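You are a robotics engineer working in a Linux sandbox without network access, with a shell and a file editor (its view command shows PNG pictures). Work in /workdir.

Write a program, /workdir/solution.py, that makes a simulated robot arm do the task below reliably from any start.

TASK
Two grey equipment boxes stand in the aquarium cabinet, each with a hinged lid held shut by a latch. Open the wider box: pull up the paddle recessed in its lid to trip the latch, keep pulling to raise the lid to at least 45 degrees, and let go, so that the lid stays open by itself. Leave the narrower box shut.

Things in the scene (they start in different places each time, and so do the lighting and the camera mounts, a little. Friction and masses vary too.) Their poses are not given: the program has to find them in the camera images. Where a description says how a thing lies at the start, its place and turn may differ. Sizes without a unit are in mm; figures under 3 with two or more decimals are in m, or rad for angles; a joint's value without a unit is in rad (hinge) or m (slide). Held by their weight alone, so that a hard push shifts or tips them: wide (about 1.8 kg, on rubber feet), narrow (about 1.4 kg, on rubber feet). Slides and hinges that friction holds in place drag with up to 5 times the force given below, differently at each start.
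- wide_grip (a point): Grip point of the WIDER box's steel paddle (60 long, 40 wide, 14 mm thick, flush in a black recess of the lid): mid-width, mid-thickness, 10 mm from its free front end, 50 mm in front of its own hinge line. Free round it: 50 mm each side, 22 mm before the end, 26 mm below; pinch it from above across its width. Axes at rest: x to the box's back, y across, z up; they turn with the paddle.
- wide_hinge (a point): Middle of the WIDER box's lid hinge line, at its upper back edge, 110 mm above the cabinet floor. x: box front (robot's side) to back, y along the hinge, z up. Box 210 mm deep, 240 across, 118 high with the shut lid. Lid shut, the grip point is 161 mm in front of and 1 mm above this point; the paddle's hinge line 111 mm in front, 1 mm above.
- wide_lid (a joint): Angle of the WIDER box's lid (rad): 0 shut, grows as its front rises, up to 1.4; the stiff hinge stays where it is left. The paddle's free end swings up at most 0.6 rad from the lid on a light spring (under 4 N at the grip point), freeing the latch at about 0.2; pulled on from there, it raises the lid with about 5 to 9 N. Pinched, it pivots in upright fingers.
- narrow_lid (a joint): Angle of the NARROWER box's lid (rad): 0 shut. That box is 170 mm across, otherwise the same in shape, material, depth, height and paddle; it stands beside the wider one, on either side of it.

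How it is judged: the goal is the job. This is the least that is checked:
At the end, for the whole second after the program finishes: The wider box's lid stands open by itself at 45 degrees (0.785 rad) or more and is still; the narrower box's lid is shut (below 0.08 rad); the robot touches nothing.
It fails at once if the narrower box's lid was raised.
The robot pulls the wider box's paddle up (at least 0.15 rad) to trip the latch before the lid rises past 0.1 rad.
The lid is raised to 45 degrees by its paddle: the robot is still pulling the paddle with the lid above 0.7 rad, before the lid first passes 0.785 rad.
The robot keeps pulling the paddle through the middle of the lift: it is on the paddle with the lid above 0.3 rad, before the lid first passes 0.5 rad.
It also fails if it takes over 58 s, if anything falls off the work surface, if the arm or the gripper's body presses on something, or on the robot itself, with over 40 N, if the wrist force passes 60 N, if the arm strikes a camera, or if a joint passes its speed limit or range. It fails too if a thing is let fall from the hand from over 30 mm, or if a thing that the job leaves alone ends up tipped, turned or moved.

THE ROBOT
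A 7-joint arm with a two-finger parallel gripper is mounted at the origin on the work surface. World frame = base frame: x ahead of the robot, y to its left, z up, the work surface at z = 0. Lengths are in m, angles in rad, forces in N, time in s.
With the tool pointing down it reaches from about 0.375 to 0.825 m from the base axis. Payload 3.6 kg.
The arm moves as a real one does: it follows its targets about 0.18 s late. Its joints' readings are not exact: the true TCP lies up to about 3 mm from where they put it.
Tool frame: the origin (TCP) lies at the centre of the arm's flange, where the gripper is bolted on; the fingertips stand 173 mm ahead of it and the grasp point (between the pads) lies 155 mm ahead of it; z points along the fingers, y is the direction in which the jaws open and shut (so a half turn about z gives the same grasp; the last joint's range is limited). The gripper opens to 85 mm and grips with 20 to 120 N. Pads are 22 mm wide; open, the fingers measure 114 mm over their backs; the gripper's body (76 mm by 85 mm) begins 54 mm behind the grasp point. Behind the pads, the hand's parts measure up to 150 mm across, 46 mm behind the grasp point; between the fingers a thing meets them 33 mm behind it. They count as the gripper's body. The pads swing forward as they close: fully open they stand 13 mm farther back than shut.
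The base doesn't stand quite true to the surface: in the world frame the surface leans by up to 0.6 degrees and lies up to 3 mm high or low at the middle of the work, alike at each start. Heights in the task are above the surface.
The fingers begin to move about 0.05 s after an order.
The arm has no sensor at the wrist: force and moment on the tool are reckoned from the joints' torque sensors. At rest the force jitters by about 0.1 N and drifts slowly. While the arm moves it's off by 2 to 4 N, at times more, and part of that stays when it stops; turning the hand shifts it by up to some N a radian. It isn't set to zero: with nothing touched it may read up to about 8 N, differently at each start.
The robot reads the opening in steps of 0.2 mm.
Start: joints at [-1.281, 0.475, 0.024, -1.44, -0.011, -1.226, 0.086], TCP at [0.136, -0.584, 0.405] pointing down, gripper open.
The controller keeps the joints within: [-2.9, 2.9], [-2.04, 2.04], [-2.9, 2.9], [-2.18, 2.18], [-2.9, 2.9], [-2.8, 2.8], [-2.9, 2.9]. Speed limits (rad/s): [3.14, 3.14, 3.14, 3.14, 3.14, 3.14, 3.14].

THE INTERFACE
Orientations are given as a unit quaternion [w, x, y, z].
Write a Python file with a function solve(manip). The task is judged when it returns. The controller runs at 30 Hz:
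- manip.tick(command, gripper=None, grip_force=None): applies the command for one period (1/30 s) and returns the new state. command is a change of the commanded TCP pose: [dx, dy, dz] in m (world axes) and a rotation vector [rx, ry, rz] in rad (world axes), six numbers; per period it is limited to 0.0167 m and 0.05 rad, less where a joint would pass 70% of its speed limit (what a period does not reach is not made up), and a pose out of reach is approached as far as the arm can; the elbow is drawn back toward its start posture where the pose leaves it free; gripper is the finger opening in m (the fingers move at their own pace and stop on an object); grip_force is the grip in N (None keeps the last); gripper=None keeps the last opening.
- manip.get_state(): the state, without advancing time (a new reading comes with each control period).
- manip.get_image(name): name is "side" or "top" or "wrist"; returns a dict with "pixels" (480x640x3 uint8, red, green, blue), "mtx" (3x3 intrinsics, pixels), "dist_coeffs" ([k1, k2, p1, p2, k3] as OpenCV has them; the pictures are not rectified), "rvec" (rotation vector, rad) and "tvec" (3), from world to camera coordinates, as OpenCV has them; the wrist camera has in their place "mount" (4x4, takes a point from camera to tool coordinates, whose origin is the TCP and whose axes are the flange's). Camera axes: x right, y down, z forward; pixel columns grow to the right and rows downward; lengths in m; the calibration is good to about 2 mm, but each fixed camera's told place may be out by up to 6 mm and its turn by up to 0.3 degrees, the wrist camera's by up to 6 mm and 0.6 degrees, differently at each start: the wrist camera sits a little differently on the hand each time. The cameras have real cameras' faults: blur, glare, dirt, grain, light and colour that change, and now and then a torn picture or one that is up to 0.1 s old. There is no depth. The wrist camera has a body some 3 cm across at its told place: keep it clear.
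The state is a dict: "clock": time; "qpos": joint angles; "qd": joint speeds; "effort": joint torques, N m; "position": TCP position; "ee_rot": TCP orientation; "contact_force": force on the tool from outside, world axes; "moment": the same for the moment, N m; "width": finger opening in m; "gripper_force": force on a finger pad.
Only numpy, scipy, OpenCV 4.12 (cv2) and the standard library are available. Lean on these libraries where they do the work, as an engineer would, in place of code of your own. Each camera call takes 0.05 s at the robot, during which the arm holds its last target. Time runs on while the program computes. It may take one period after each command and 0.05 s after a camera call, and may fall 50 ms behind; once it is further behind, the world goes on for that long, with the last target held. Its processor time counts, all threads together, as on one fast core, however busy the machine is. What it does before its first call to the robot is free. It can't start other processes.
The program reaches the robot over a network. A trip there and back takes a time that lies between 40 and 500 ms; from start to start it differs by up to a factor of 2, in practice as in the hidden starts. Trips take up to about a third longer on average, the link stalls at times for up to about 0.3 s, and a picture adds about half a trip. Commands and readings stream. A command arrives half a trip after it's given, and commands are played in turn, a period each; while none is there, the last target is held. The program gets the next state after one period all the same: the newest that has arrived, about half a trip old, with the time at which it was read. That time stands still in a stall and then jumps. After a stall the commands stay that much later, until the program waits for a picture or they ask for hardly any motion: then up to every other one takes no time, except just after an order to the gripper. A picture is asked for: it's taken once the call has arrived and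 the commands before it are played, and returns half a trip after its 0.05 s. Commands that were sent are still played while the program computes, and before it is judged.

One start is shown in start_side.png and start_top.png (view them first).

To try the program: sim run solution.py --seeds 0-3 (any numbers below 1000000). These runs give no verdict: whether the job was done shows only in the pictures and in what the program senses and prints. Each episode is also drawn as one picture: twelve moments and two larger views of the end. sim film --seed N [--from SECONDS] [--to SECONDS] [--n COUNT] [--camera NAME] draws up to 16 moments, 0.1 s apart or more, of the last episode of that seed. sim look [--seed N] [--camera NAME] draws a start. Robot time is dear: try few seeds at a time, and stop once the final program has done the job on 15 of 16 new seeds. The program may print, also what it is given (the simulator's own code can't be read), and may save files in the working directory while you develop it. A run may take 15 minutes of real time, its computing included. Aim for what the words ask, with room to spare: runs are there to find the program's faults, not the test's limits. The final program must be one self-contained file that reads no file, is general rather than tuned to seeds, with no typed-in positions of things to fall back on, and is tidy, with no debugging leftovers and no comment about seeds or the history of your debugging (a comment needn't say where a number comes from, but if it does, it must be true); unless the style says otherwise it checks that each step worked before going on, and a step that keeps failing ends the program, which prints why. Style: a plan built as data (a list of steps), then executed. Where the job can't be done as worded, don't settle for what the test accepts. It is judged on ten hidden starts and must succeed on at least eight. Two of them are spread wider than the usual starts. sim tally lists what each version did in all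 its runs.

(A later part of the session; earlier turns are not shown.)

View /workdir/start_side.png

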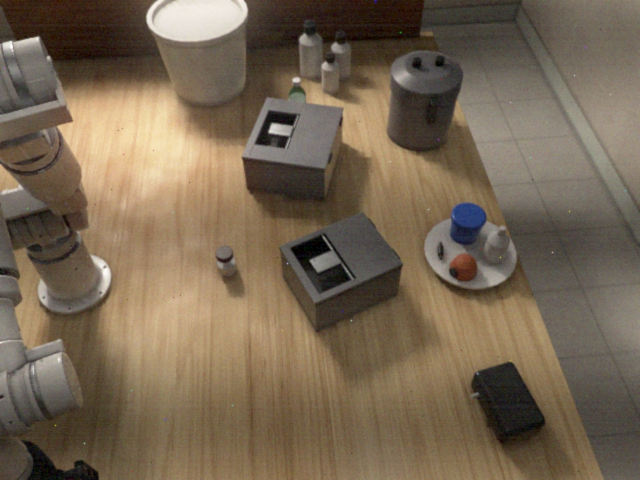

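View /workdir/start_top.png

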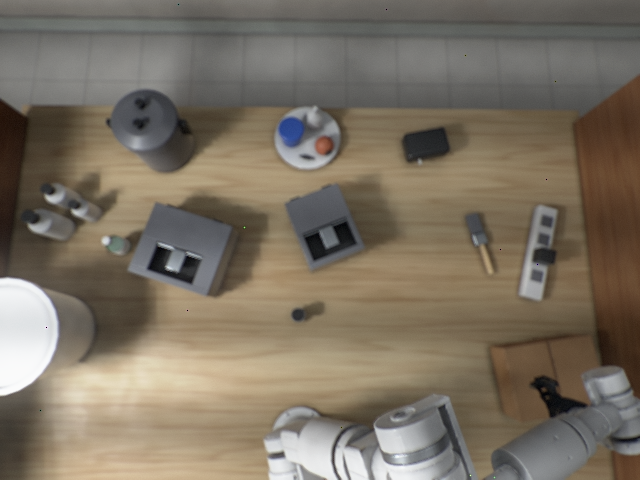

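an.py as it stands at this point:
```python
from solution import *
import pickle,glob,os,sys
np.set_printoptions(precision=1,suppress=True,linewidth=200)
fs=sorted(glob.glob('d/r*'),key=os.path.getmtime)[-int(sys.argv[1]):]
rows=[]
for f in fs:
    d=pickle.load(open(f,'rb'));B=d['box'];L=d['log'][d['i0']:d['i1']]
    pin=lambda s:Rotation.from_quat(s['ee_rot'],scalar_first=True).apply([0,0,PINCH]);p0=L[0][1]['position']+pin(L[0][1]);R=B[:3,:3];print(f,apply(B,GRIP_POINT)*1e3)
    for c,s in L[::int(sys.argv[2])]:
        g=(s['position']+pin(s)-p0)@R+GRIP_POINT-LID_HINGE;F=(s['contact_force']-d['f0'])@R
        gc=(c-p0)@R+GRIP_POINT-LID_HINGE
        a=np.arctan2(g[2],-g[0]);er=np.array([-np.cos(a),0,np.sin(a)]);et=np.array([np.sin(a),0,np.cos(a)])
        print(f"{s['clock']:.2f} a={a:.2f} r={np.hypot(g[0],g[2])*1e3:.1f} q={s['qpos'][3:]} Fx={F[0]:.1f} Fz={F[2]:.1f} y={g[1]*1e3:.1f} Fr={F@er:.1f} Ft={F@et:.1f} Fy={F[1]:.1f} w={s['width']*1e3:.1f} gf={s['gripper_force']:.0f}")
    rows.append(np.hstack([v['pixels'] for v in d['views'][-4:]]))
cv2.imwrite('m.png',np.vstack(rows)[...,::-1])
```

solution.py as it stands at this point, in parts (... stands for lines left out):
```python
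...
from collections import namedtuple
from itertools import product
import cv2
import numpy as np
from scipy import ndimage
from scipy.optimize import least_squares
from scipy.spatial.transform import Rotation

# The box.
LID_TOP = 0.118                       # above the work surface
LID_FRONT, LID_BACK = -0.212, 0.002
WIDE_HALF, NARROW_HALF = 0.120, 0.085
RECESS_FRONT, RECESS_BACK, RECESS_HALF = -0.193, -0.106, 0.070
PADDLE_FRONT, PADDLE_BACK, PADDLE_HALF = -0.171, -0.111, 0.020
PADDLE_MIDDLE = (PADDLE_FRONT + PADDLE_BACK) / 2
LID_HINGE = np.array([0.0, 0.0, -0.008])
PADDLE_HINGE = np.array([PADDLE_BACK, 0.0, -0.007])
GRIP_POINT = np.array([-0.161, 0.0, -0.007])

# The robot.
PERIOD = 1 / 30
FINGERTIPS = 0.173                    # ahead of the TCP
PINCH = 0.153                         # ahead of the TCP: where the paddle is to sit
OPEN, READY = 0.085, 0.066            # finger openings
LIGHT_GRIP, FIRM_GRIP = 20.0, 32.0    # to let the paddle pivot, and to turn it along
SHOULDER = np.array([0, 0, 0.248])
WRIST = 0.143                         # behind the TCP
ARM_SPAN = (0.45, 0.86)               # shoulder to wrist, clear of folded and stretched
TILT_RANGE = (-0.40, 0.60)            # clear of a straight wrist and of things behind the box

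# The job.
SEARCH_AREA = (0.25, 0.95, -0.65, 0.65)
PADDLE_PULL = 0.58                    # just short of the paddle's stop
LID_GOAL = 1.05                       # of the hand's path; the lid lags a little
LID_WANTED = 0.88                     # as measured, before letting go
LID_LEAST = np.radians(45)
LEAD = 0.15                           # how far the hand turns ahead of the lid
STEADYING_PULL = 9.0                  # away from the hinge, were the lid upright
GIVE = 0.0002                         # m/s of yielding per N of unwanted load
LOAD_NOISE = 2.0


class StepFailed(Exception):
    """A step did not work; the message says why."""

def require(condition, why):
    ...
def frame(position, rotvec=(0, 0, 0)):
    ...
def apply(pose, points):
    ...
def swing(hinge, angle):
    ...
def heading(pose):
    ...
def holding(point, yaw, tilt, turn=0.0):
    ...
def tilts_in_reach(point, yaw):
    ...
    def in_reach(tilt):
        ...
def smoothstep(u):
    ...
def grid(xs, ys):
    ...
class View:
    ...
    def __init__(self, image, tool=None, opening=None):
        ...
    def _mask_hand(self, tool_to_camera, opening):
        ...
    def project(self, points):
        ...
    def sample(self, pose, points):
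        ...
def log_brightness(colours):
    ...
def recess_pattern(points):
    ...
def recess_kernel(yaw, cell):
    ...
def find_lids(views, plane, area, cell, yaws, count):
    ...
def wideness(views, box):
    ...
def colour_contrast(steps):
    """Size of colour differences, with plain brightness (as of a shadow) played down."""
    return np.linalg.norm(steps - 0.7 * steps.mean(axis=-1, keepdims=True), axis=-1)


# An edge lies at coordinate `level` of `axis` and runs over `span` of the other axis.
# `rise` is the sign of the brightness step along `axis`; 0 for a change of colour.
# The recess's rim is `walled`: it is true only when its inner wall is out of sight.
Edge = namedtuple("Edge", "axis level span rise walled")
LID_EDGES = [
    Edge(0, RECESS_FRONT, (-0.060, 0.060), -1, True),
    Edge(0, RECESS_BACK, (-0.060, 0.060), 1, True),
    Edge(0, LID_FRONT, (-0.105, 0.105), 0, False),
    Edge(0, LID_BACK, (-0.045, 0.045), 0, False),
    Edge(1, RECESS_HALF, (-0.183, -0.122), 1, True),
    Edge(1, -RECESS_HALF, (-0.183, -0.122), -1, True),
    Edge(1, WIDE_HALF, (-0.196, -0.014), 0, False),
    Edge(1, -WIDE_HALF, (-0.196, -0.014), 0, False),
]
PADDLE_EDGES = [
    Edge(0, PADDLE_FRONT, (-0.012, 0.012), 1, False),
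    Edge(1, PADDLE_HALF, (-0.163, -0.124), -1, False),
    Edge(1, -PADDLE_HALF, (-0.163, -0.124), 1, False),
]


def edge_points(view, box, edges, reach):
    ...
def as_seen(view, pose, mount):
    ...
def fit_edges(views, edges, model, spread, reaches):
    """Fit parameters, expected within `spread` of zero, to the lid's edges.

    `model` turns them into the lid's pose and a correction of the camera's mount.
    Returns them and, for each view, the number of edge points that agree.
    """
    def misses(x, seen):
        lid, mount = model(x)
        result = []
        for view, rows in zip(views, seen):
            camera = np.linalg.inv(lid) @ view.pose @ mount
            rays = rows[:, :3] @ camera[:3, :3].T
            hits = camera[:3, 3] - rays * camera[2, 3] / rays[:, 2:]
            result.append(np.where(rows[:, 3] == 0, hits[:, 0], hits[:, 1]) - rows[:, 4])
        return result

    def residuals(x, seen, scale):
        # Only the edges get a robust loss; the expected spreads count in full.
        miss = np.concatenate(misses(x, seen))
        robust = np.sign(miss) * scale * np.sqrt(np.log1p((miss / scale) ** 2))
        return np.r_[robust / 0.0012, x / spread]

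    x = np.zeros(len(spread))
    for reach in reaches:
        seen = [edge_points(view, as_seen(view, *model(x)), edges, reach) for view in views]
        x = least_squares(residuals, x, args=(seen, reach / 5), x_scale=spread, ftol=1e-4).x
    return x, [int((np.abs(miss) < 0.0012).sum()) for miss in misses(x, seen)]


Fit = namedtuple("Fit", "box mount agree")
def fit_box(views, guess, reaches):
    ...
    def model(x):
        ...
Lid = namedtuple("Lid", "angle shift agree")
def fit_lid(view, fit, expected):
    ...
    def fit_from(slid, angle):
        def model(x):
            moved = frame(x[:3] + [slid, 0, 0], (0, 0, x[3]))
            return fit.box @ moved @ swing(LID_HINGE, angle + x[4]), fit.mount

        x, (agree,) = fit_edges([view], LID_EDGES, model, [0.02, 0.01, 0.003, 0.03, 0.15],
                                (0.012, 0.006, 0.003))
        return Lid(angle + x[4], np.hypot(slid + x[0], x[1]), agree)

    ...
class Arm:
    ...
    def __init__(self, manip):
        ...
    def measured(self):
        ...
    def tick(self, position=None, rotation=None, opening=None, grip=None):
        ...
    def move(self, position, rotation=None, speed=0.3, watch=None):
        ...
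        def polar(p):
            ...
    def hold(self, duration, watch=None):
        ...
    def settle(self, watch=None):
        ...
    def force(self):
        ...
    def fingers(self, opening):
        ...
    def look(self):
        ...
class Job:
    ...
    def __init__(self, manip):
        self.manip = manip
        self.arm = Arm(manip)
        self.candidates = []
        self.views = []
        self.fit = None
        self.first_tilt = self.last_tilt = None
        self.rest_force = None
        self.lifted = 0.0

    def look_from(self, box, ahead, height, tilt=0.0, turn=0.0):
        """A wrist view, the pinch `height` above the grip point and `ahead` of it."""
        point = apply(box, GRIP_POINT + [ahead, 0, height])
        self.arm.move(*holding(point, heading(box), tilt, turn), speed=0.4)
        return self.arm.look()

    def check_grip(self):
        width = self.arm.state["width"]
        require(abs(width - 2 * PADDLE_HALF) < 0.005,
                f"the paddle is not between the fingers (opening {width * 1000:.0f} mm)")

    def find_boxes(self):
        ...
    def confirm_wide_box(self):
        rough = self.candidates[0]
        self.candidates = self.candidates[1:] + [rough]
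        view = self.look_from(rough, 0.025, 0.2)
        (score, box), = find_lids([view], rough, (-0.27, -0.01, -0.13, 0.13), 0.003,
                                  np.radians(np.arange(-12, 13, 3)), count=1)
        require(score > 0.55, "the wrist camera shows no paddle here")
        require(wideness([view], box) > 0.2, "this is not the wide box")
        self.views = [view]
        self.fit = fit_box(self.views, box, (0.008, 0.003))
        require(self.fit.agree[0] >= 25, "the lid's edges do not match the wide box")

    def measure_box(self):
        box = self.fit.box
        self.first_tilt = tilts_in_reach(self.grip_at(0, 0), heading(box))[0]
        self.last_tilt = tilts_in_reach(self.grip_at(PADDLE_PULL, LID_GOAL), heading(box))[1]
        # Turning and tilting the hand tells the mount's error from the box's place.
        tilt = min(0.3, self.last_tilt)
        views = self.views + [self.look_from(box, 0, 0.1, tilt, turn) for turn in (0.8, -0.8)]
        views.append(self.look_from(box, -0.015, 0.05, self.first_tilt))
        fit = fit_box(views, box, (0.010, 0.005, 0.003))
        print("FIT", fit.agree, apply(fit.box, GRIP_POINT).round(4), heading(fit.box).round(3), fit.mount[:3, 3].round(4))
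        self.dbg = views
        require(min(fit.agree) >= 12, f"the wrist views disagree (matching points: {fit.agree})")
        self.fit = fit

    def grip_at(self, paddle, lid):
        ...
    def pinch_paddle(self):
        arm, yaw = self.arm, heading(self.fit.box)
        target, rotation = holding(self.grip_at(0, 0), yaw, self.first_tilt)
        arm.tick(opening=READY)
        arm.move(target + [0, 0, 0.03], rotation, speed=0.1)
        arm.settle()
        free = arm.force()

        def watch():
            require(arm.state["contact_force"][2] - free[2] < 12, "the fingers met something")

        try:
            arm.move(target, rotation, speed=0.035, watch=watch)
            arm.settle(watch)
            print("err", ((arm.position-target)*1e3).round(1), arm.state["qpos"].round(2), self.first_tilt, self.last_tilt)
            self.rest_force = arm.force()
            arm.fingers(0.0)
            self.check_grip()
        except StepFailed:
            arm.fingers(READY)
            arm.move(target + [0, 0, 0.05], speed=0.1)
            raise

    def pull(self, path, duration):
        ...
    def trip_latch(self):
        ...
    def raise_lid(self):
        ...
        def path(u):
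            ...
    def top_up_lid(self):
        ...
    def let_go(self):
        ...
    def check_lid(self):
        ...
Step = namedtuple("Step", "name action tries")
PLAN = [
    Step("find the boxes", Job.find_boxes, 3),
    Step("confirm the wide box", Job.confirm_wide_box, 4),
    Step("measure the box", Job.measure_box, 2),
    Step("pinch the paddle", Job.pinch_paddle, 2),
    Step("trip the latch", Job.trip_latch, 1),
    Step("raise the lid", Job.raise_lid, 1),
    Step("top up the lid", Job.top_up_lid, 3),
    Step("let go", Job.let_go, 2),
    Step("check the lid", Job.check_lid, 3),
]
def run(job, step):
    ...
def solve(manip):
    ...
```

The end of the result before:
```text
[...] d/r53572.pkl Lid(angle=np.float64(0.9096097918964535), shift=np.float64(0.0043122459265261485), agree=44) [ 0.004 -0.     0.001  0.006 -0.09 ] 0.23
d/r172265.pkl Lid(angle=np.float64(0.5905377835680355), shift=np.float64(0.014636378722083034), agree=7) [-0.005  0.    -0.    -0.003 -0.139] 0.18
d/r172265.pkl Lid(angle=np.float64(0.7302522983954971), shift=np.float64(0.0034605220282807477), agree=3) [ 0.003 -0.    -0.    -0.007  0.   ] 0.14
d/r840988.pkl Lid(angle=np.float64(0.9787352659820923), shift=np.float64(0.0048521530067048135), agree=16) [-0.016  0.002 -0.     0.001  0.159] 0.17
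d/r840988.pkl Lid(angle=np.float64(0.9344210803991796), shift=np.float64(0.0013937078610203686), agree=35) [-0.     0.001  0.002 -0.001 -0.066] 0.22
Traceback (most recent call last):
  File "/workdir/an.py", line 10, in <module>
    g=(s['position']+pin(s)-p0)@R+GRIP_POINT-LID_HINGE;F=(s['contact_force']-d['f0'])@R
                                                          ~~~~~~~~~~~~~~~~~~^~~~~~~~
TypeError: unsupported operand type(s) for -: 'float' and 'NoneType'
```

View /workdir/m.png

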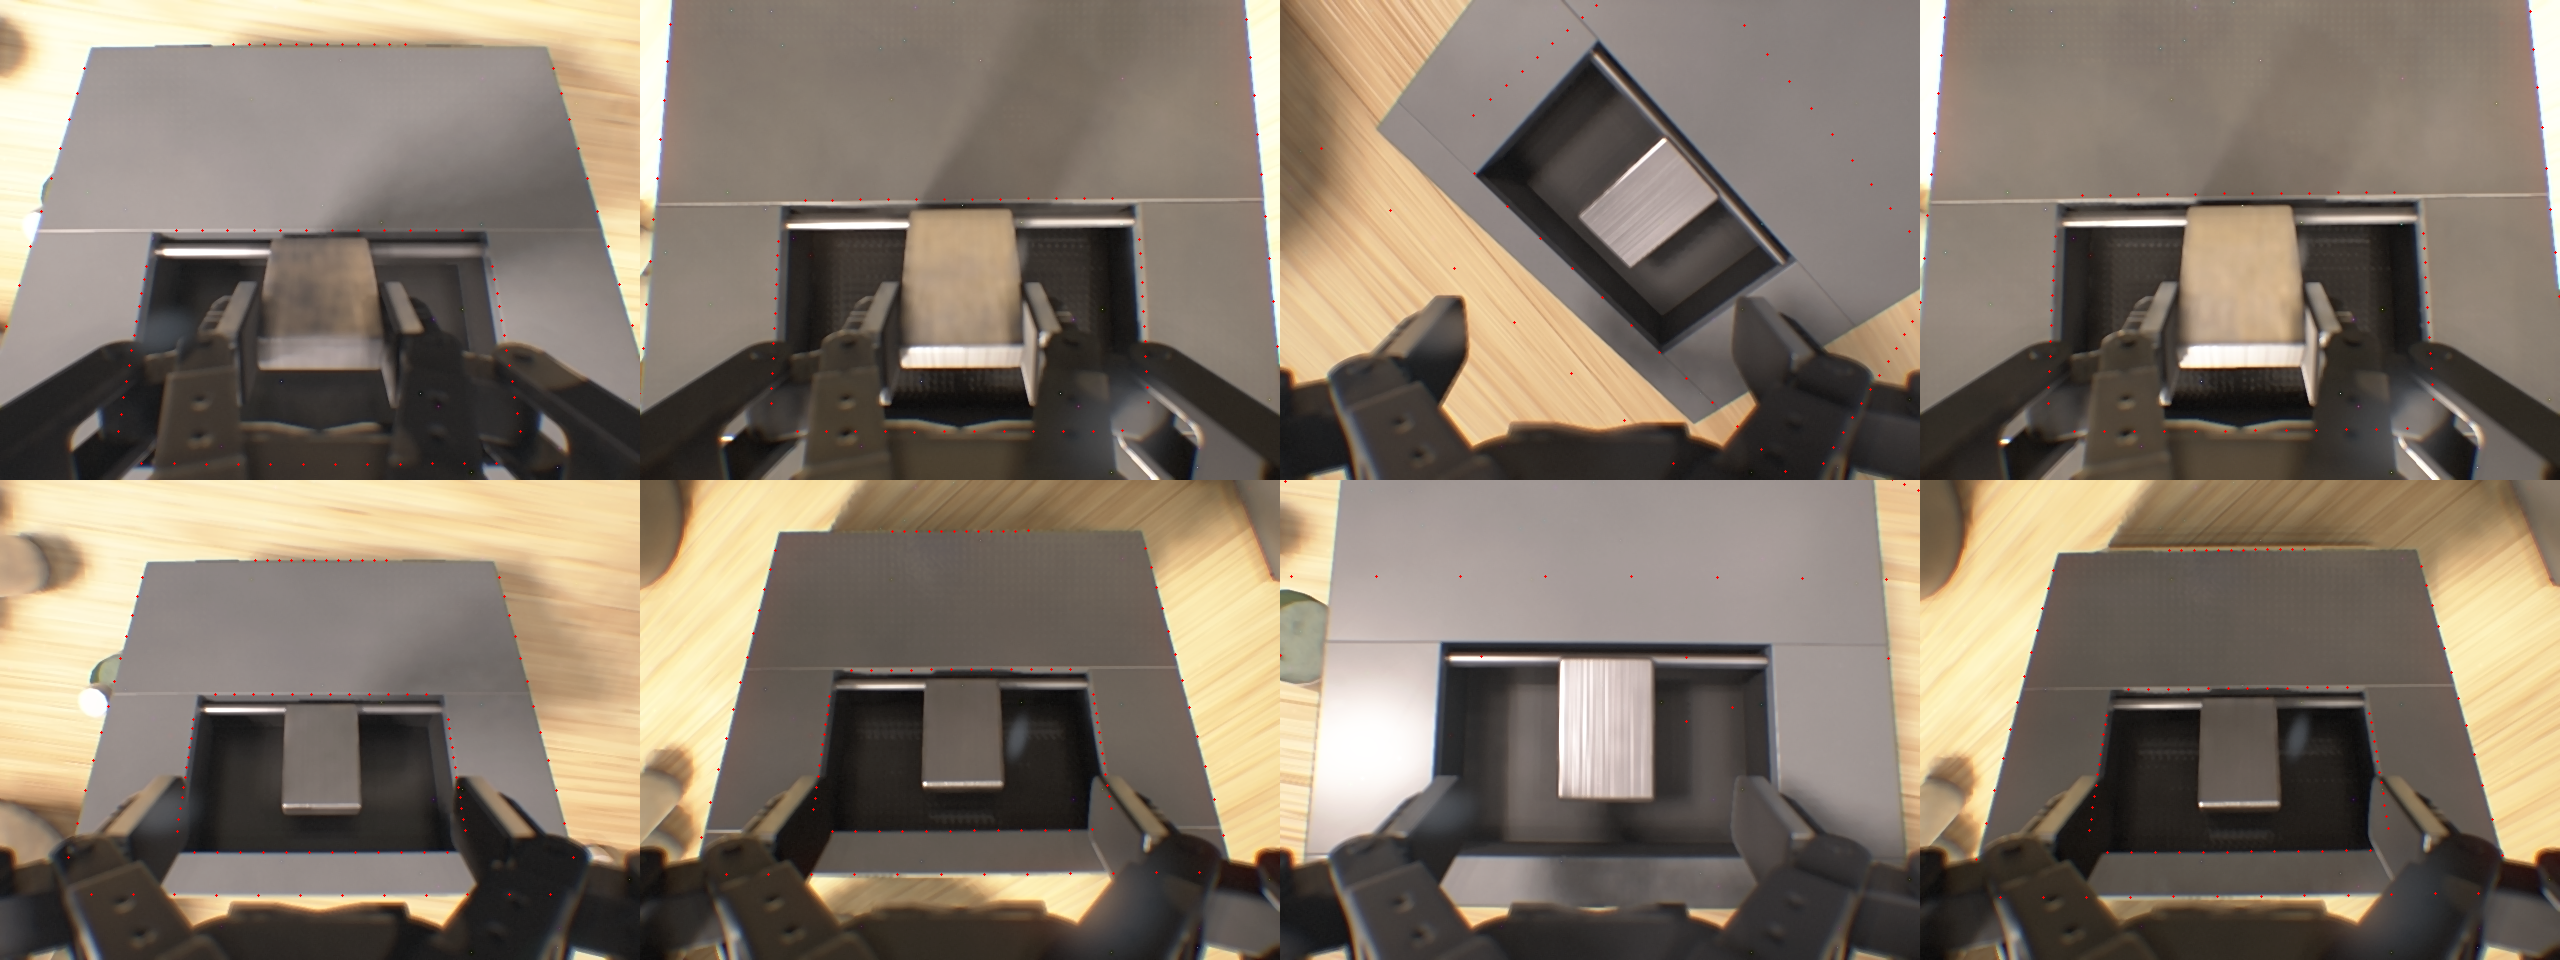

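```bash
cd /workdir; cat > res.py <<'E'
from solution import *
import pickle,sys
np.set_printoptions(precision=1,suppress=True,linewidth=200)
d=pickle.load(open('d/r172265.pkl','rb'));V=[]
for vd in d['views']:
    v=View.__new__(View);v.__dict__=dict(vd,pixels=vd['pixels'].astype(np.float32));V.append(v)
E=LID_EDGES+PADDLE_EDGES
for sel in([0,1,2,3],[0,1,2],[0,3]):
  fit=fit_box([V[i] for i in sel],d['box'],(.01,.005,.003));print(sel,fit.agree,apply(fit.box,GRIP_POINT)*1e3,fit.mount[:3,3]*1e3,Rotation.from_matrix(fit.mount[:3,:3]).as_rotvec()*1e3)
  for v in V:
    r=edge_points(v,as_seen(v,fit.box,fit.mount),E,.006);c=np.linalg.inv(fit.box)@v.pose@fit.mount
    ray=r[:,:3]@c[:3,:3].T;h=c[:3,3]-ray*c[2,3]/ray[:,2:];m=np.where(r[:,3]==0,h[:,0],h[:,1])-r[:,4]
    print('  ',np.array([np.median(m[k])*1e3 if (k:=(r[:,3]==e.axis)&(r[:,4]==e.level)).any() else np.nan for e in E]),len(r))
    x,a=fit_edges([v],E,lambda x:(fit.box@frame(x[:3],x[3:]),fit.mount),[.01]*3+[.02]*3,(.008,.004,.003))
    print('       own',(apply(frame(x[:3],x[3:]),GRIP_POINT)-GRIP_POINT)*1e3,x[3:]*1e3,a)
E
python3 res.py
```

```text
[0, 1, 2, 3] [59, 38, 38, 3] [536.8 367.1 114.8] [-1.4  3.8  6.9] [9.1 3.4 6. ]
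   [ nan -0.1 -0.3  nan  nan  nan -0.1  0.2  0.6 -1.2  0.5] 60
       own [-0.2  0.2 -0.2] [-1.9 -0.2 -0.3] [57]
   [ nan  0.3 -0.1  nan  nan  nan  nan -0.   1.3 -1.2  1. ] 42
       own [0.6 0.5 1.2] [ 1.5  2.  -0.9] [40]
   [ nan -0.   0.   nan  nan  nan  1.   nan  1.1 -0.   1.7] 42
       own [-0.1  1.  -0.3] [ 2.4  3.7 -0.1] [43]
   [ nan  nan  nan  nan  nan  nan -1.8 -3.6  2.5 -2.6 -0.8] 27
       own [ 2.6 -2.4  0. ] [ -1.3 -16.   -4.1] [26]
[0, 1, 2] [56, 39, 41] [536.6 367.6 114. ] [-0.3  3.3  7.9] [ 8.  -1.1  0.6]
   [ nan -0.1 -0.3  nan  nan  nan -0.2  0.2  0.6 -1.4  0.3] 60
       own [-0.3  0.1 -0.4] [-0.3  1.6 -0.9] [57]
   [ nan  0.1 -0.1  nan  nan  nan  nan -0.4  1.2 -1.9  0.3] 42
       own [ 0.5 -0.1  0.9] [ 2.9  1.8 -1.6] [40]
   [ nan  0.   0.   nan  nan  nan  0.4  nan  1.1 -0.6  1.2] 42
       own [-0.   0.4 -0.3] [ 2.7  4.3 -1. ] [42]
   [ nan  nan  nan  nan  nan  nan -2.7 -4.2  3.1 -3.6 -1.7] 27
       own [ 3.2 -3.3 -0.3] [ -0.7 -15.5  -2.6] [26]
[0, 3] [59, 13] [543.6 364.6 117.5] [ 0.3 -2.1  1.9] [7.4 9.5 2.6]
   [ nan  0.2 -0.4  nan  nan  nan  0.1  0.   0.7 -0.9  0.7] 60
       own [0.  0.3 0.4] [-4.1  2.5  0.4] [57]
   [ nan -2.9 -3.8  nan  nan  nan  nan -3.6 -2.2 -4.5 -2.2] 42
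       own [-2.7 -2.8  1.7] [-0.   2.5  0.3] [40]
   [nan 1.  1.3 nan nan nan nan nan 2.3 nan nan] 30
       own [ 0.9  6.9 -0.8] [ 1.4  3.  -0.1] [42]
   [ nan  nan  nan  nan  nan  nan -0.1 -5.6  0.8 -1.7 -0.6] 27
       own [ 1.1 -1.9  3.1] [ -6.6 -12.2  -5.9] [25]
```

```bash
cd /workdir; python3 - <<'E'
s=open('solution.py').read()
def sub(a,b,new):
    global s
    i=s.index(a);j=s.index(b,i);s=s[:i]+new+s[j:]
def rep(a,b):
    global s
    assert a in s,a
    s=s.replace(a,b)
sub("    def look_from","    def check_grip",'''    def look_at(self, box, point, distance, tilt=0.0, turn=0.0):
        """A wrist view, the hand aimed at a point of the box from `distance` short of it."""
        position, rotation = holding(apply(box, point), heading(box), tilt, turn)
        self.arm.move(position - rotation.apply([0, 0, distance]), rotation, speed=0.4)
        return self.arm.look()

''')
rep("self.look_from(rough, 0.025, 0.2)","self.look_at(rough, GRIP_POINT + [0.025, 0, 0], 0.2)")
sub("        # Turning and tilting","        fit = fit_box(views, box, (0.010",'''        # Turning the hand about its axis tells the mount's error from the box's place.
        # The joint readings' error changes with posture, so look in that of the pinch.
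        views = [self.look_at(box, GRIP_POINT, distance, self.first_tilt, turn)
                 for distance, turn in ((0.09, 0.8), (0.09, -0.8), (0.06, 0.0))]
''')
rep("(0.010, 0.005, 0.003))\n        print(\"FIT\"","(0.012, 0.006, 0.003))\n        print(\"FIT\"")
rep("require(min(fit.agree) >= 12,","require(np.median(fit.agree) >= 15,")
rep("        self.views = [view]\n        self.fit = fit_box(self.views, box,","        self.fit = fit_box([view], box,")
rep("        self.views = []\n","")
rep("np.abs(miss) < 0.0012","np.abs(miss) < 0.0015")
rep("20.0, 32.0","20.0, 44.0")
rep("GIVE = 0.0002","GIVE = 0.0003")
rep("""        arm.tick(opening=READY)
        arm.move(target + [0, 0, 0.03], rotation, speed=0.1)""","""        above = target - rotation.apply([0, 0, 0.035])
        arm.tick(opening=READY)
        arm.move(above, rotation, speed=0.1)""")
rep("arm.move(target + [0, 0, 0.05], speed=0.1)","arm.move(above, speed=0.1)")
rep("""    Edge(0, PADDLE_FRONT, (""","""    Edge(0, PADDLE_FRONT + PADDLE_BEVEL, (""")
rep("Edge(1, PADDLE_HALF, (","Edge(1, PADDLE_HALF - PADDLE_BEVEL, (")
rep("Edge(1, -PADDLE_HALF, (","Edge(1, PADDLE_BEVEL - PADDLE_HALF, (")
rep("PADDLE_MIDDLE =","PADDLE_BEVEL = 0.0006                 # its rounded edges look this much farther in\nPADDLE_MIDDLE =")
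open('solution.py','w').write(s)
E
sim run solution.py --seeds 41-41; python3 an.py 1 15; sim run solution.py --seeds 44-44; python3 an.py 1 15; python3 an.py 2 15 >/dev/null
```

View /workdir/m.png

```text
seed 41: ran (36.61 s, 1.09 s of it while the program computed)
  peaks (forces smoothed over 0.04 s; joint_speed as a share of its limit): {'wrist_N': 16.26, 'joint_speed': 0.42}
  printed:
    find the boxes 0.0
    confirm the wide box 6.7583
    FIT [45, 46, 33] [0.5373 0.3654 0.116 ] 0.144 [-0.0004  0.0028  0.0056]
    measure the box 16.0167
    err [-0.1  0.1 -0.2] [ 0.95  0.63 -0.26 -1.76 -0.17 -0.45  0.76] -0.4 0.17142857142857137
    pinch the paddle 20.525
    given [ 0.0002 -0.0002]
    trip the latch 23.7417
    given [-0.0004  0.0001]
    raise the lid 31.35
    held Lid(angle=np.float64(0.9560789165091246), shift=np.float64(0.008021970866454441), agree=25)
    top up the lid 31.8583
    let go 34.4417
    Lid(angle=np.float64(0.8863584561054305), shift=np.float64(0.003515909291731676), agree=33)
    The lid stands open at 51 degrees; the box has moved 4 mm.
    check the lid 34.9167
seed 41 drawn, picture: /workdir/pics/film_14_41.png
1 run
d/r536003.pkl [537.3 365.4 116. ]
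20.55 a=0.01 r=161.0 q=[-1.8 -0.2 -0.5  0.8] Fx=-1.5 Fz=3.9 y=0.0 Fr=1.5 Ft=3.9 Fy=-1.2 w=39.5 gf=27
21.32 a=0.01 r=161.0 q=[-1.8 -0.2 -0.5  0.8] Fx=-2.6 Fz=5.5 y=0.1 Fr=2.6 Ft=5.5 Fy=-2.5 w=39.5 gf=27
21.82 a=0.01 r=161.1 q=[-1.8 -0.2 -0.5  0.7] Fx=4.5 Fz=-5.2 y=0.1 Fr=-4.6 Ft=-5.2 Fy=-0.5 w=39.5 gf=26
22.33 a=0.08 r=160.6 q=[-1.7 -0.2 -0.5  0.7] Fx=-0.5 Fz=-9.8 y=0.1 Fr=-0.3 Ft=-9.8 Fy=-3.4 w=39.5 gf=25
22.82 a=0.15 r=157.7 q=[-1.7 -0.2 -0.5  0.7] Fx=-4.4 Fz=-9.1 y=0.3 Fr=3.1 Ft=-9.7 Fy=-1.8 w=39.5 gf=25
23.32 a=0.18 r=155.8 q=[-1.7 -0.2 -0.5  0.7] Fx=-4.7 Fz=-8.3 y=0.3 Fr=3.1 Ft=-9.1 Fy=-1.7 w=39.5 gf=25
24.11 a=0.18 r=155.7 q=[-1.7 -0.2 -0.5  0.7] Fx=-3.2 Fz=-9.7 y=0.3 Fr=1.4 Ft=-10.1 Fy=-1.7 w=39.5 gf=25
24.61 a=0.20 r=155.3 q=[-1.7 -0.2 -0.5  0.7] Fx=0.3 Fz=-13.0 y=0.2 Fr=-2.9 Ft=-12.6 Fy=1.4 w=39.5 gf=24
25.11 a=0.24 r=156.0 q=[-1.7 -0.2 -0.5  0.7] Fx=0.1 Fz=-12.2 y=0.2 Fr=-3.0 Ft=-11.8 Fy=1.4 w=39.5 gf=24
25.61 a=0.31 r=155.9 q=[-1.7 -0.2 -0.6  0.7] Fx=2.0 Fz=-12.5 y=0.3 Fr=-5.7 Ft=-11.3 Fy=1.2 w=39.5 gf=24
26.11 a=0.39 r=155.8 q=[-1.7 -0.2 -0.6  0.7] Fx=-3.0 Fz=-12.5 y=0.3 Fr=-2.0 Ft=-12.7 Fy=0.6 w=39.5 gf=23
26.61 a=0.49 r=155.7 q=[-1.6 -0.2 -0.6  0.7] Fx=-2.1 Fz=-11.5 y=0.4 Fr=-3.5 Ft=-11.1 Fy=-1.1 w=39.5 gf=23
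27.12 a=0.60 r=155.7 q=[-1.6 -0.2 -0.7  0.7] Fx=-3.4 Fz=-10.1 y=0.7 Fr=-2.9 Ft=-10.3 Fy=-1.1 w=39.5 gf=23
27.61 a=0.71 r=155.5 q=[-1.6 -0.2 -0.7  0.7] Fx=-2.1 Fz=-12.4 y=0.4 Fr=-6.5 Ft=-10.8 Fy=-0.2 w=39.5 gf=22
28.12 a=0.85 r=157.6 q=[-1.5 -0.2 -0.8  0.6] Fx=0.7 Fz=-15.4 y=-0.3 Fr=-12.0 Ft=-9.6 Fy=1.8 w=39.0 gf=50
28.62 a=0.96 r=157.1 q=[-1.2 -0.1 -1.1  0.5] Fx=-0.6 Fz=-17.6 y=-1.2 Fr=-14.0 Ft=-10.6 Fy=0.7 w=39.0 gf=50
29.11 a=1.05 r=156.8 q=[-1.  -0.1 -1.4  0.5] Fx=-0.4 Fz=-16.3 y=-1.8 Fr=-13.9 Ft=-8.4 Fy=0.7 w=39.0 gf=50
29.61 a=1.14 r=156.4 q=[-0.9 -0.1 -1.5  0.5] Fx=-1.4 Fz=-13.6 y=-1.2 Fr=-11.7 Ft=-7.0 Fy=-1.5 w=39.0 gf=50
30.11 a=1.19 r=155.5 q=[-0.7 -0.1 -1.7  0.5] Fx=-4.5 Fz=-1.2 y=-0.9 Fr=0.5 Ft=-4.7 Fy=-0.7 w=39.0 gf=51
30.61 a=1.22 r=154.5 q=[-0.6 -0.1 -1.8  0.5] Fx=-5.0 Fz=4.4 y=-0.8 Fr=5.8 Ft=-3.3 Fy=0.8 w=39.0 gf=52
31.12 a=1.23 r=154.4 q=[-0.6 -0.1 -1.8  0.5] Fx=-4.0 Fz=1.4 y=-0.7 Fr=2.6 Ft=-3.3 Fy=-0.6 w=39.0 gf=51
32.17 a=1.23 r=154.4 q=[-0.6 -0.1 -1.8  0.5] Fx=-5.3 Fz=1.5 y=-0.6 Fr=3.1 Ft=-4.5 Fy=-3.5 w=39.0 gf=51
32.67 a=1.24 r=154.1 q=[-0.6 -0.1 -1.8  0.5] Fx=-1.6 Fz=-2.1 y=1.6 Fr=-1.5 Ft=-2.2 Fy=0.6 w=66.0 gf=0
seed 44: ran (36.96 s, 1.04 s of it while the program computed)
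  peaks (forces smoothed over 0.04 s; joint_speed as a share of its limit): {'wrist_N': 15.71, 'joint_speed': 0.36}
  printed:
    find the boxes 0.0
    confirm the wide box 6.85
    FIT [45, 45, 33] [0.451  0.2805 0.1151] 0.965 [ 0.0035 -0.0003  0.0041]
    measure the box 15.2583
    err [-0.  0. -0.] [ 0.58  0.39 -0.04 -2.02  0.42 -0.41 -0.78] -0.3795918367346939 0.6
    pinch the paddle 19.7667
    given [ 0.0013 -0.0001]
    trip the latch 23.2333
    given [-0.0017  0.0004]
    raise the lid 30.6667
    held Lid(angle=np.float64(1.0313846730720044), shift=np.float64(0.0041888025611847455), agree=13)
    top up the lid 31.2083
    let go 34.2417
    Lid(angle=np.float64(1.0316465782542463), shift=np.float64(0.004250298936262742), agree=35)
    The lid stands open at 59 degrees; the box has moved 4 mm.
    check the lid 35.275
seed 44 drawn, picture: /workdir/pics/film_15_44.png
1 run
d/r671946.pkl [451.  280.5 115.1]
19.80 a=0.01 r=161.0 q=[-2.   0.4 -0.4 -0.8] Fx=-2.9 Fz=2.0 y=0.0 Fr=2.9 Ft=2.0 Fy=0.8 w=39.5 gf=28
20.63 a=0.01 r=161.0 q=[-2.   0.4 -0.4 -0.8] Fx=-5.2 Fz=3.1 y=0.1 Fr=5.2 Ft=3.1 Fy=-0.6 w=39.5 gf=28
21.13 a=0.01 r=162.1 q=[-2.   0.4 -0.4 -0.8] Fx=1.7 Fz=-7.8 y=0.8 Fr=-1.8 Ft=-7.8 Fy=-4.6 w=39.5 gf=26
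21.63 a=0.08 r=162.2 q=[-2.   0.4 -0.4 -0.7] Fx=-6.4 Fz=-9.2 y=1.6 Fr=5.6 Ft=-9.6 Fy=2.8 w=39.5 gf=26
22.13 a=0.15 r=158.0 q=[-2.   0.4 -0.5 -0.7] Fx=-5.2 Fz=-11.2 y=0.9 Fr=3.4 Ft=-11.8 Fy=1.6 w=39.5 gf=25
22.63 a=0.18 r=156.2 q=[-2.   0.4 -0.5 -0.7] Fx=-3.7 Fz=-13.3 y=0.9 Fr=1.2 Ft=-13.7 Fy=2.6 w=39.5 gf=25
23.47 a=0.19 r=156.2 q=[-2.   0.4 -0.5 -0.7] Fx=-1.9 Fz=-14.2 y=0.4 Fr=-0.8 Ft=-14.3 Fy=2.9 w=39.5 gf=25
23.97 a=0.19 r=156.5 q=[-2.   0.4 -0.5 -0.7] Fx=-1.7 Fz=-13.5 y=-0.1 Fr=-0.9 Ft=-13.6 Fy=2.9 w=39.5 gf=25
24.47 a=0.22 r=157.1 q=[-2.   0.4 -0.5 -0.7] Fx=-1.7 Fz=-13.9 y=-0.2 Fr=-1.4 Ft=-13.9 Fy=-0.1 w=39.5 gf=25
24.97 a=0.28 r=156.9 q=[-2.   0.3 -0.5 -0.7] Fx=-1.7 Fz=-12.4 y=-0.2 Fr=-1.8 Ft=-12.4 Fy=-1.3 w=39.5 gf=25
25.47 a=0.36 r=157.0 q=[-1.9  0.3 -0.5 -0.7] Fx=-3.8 Fz=-12.9 y=-0.3 Fr=-1.0 Ft=-13.4 Fy=1.2 w=39.5 gf=24
25.97 a=0.48 r=157.2 q=[-1.8  0.2 -0.7 -0.5] Fx=-2.8 Fz=-13.7 y=0.0 Fr=-3.8 Ft=-13.5 Fy=0.2 w=39.2 gf=51
26.47 a=0.59 r=156.4 q=[-1.7  0.1 -1.  -0.4] Fx=1.7 Fz=-14.3 y=1.1 Fr=-9.3 Ft=-10.9 Fy=-0.9 w=39.2 gf=51
26.97 a=0.70 r=156.3 q=[-1.5  0.  -1.1 -0.3] Fx=0.2 Fz=-14.8 y=1.3 Fr=-9.7 Ft=-11.2 Fy=-0.2 w=39.2 gf=51
27.47 a=0.81 r=156.2 q=[-1.4 -0.  -1.3 -0.3] Fx=-1.7 Fz=-14.0 y=1.5 Fr=-9.0 Ft=-10.9 Fy=0.6 w=39.2 gf=51
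27.97 a=0.92 r=156.0 q=[-1.3 -0.1 -1.5 -0.2] Fx=-1.5 Fz=-15.4 y=1.6 Fr=-11.3 Ft=-10.5 Fy=1.0 w=39.2 gf=51
28.47 a=1.02 r=155.7 q=[-1.1 -0.1 -1.7 -0.2] Fx=-2.3 Fz=-15.8 y=1.5 Fr=-12.2 Ft=-10.2 Fy=0.3 w=39.2 gf=51
28.97 a=1.09 r=154.9 q=[-1.  -0.1 -1.8 -0.2] Fx=-0.8 Fz=-14.9 y=1.3 Fr=-12.9 Ft=-7.6 Fy=0.8 w=39.2 gf=51
29.47 a=1.16 r=154.6 q=[-0.9 -0.2 -1.9 -0.2] Fx=-1.0 Fz=-10.9 y=1.3 Fr=-9.6 Ft=-5.3 Fy=1.0 w=39.2 gf=51
29.96 a=1.20 r=154.4 q=[-0.8 -0.2 -2.  -0.2] Fx=0.3 Fz=-9.6 y=1.2 Fr=-9.0 Ft=-3.1 Fy=1.5 w=39.2 gf=52
30.47 a=1.23 r=154.3 q=[-0.8 -0.2 -2.1 -0.2] Fx=-1.3 Fz=-9.4 y=1.0 Fr=-8.4 Ft=-4.4 Fy=5.3 w=39.2 gf=52
31.51 a=1.23 r=154.3 q=[-0.8 -0.2 -2.1 -0.2] Fx=-0.3 Fz=-8.6 y=1.0 Fr=-8.0 Ft=-3.2 Fy=3.9 w=39.2 gf=52
32.01 a=1.22 r=156.0 q=[-0.7 -0.2 -2.1 -0.2] Fx=1.0 Fz=-0.5 y=-5.9 Fr=-0.8 Ft=0.7 Fy=0.1 w=66.0 gf=0
```

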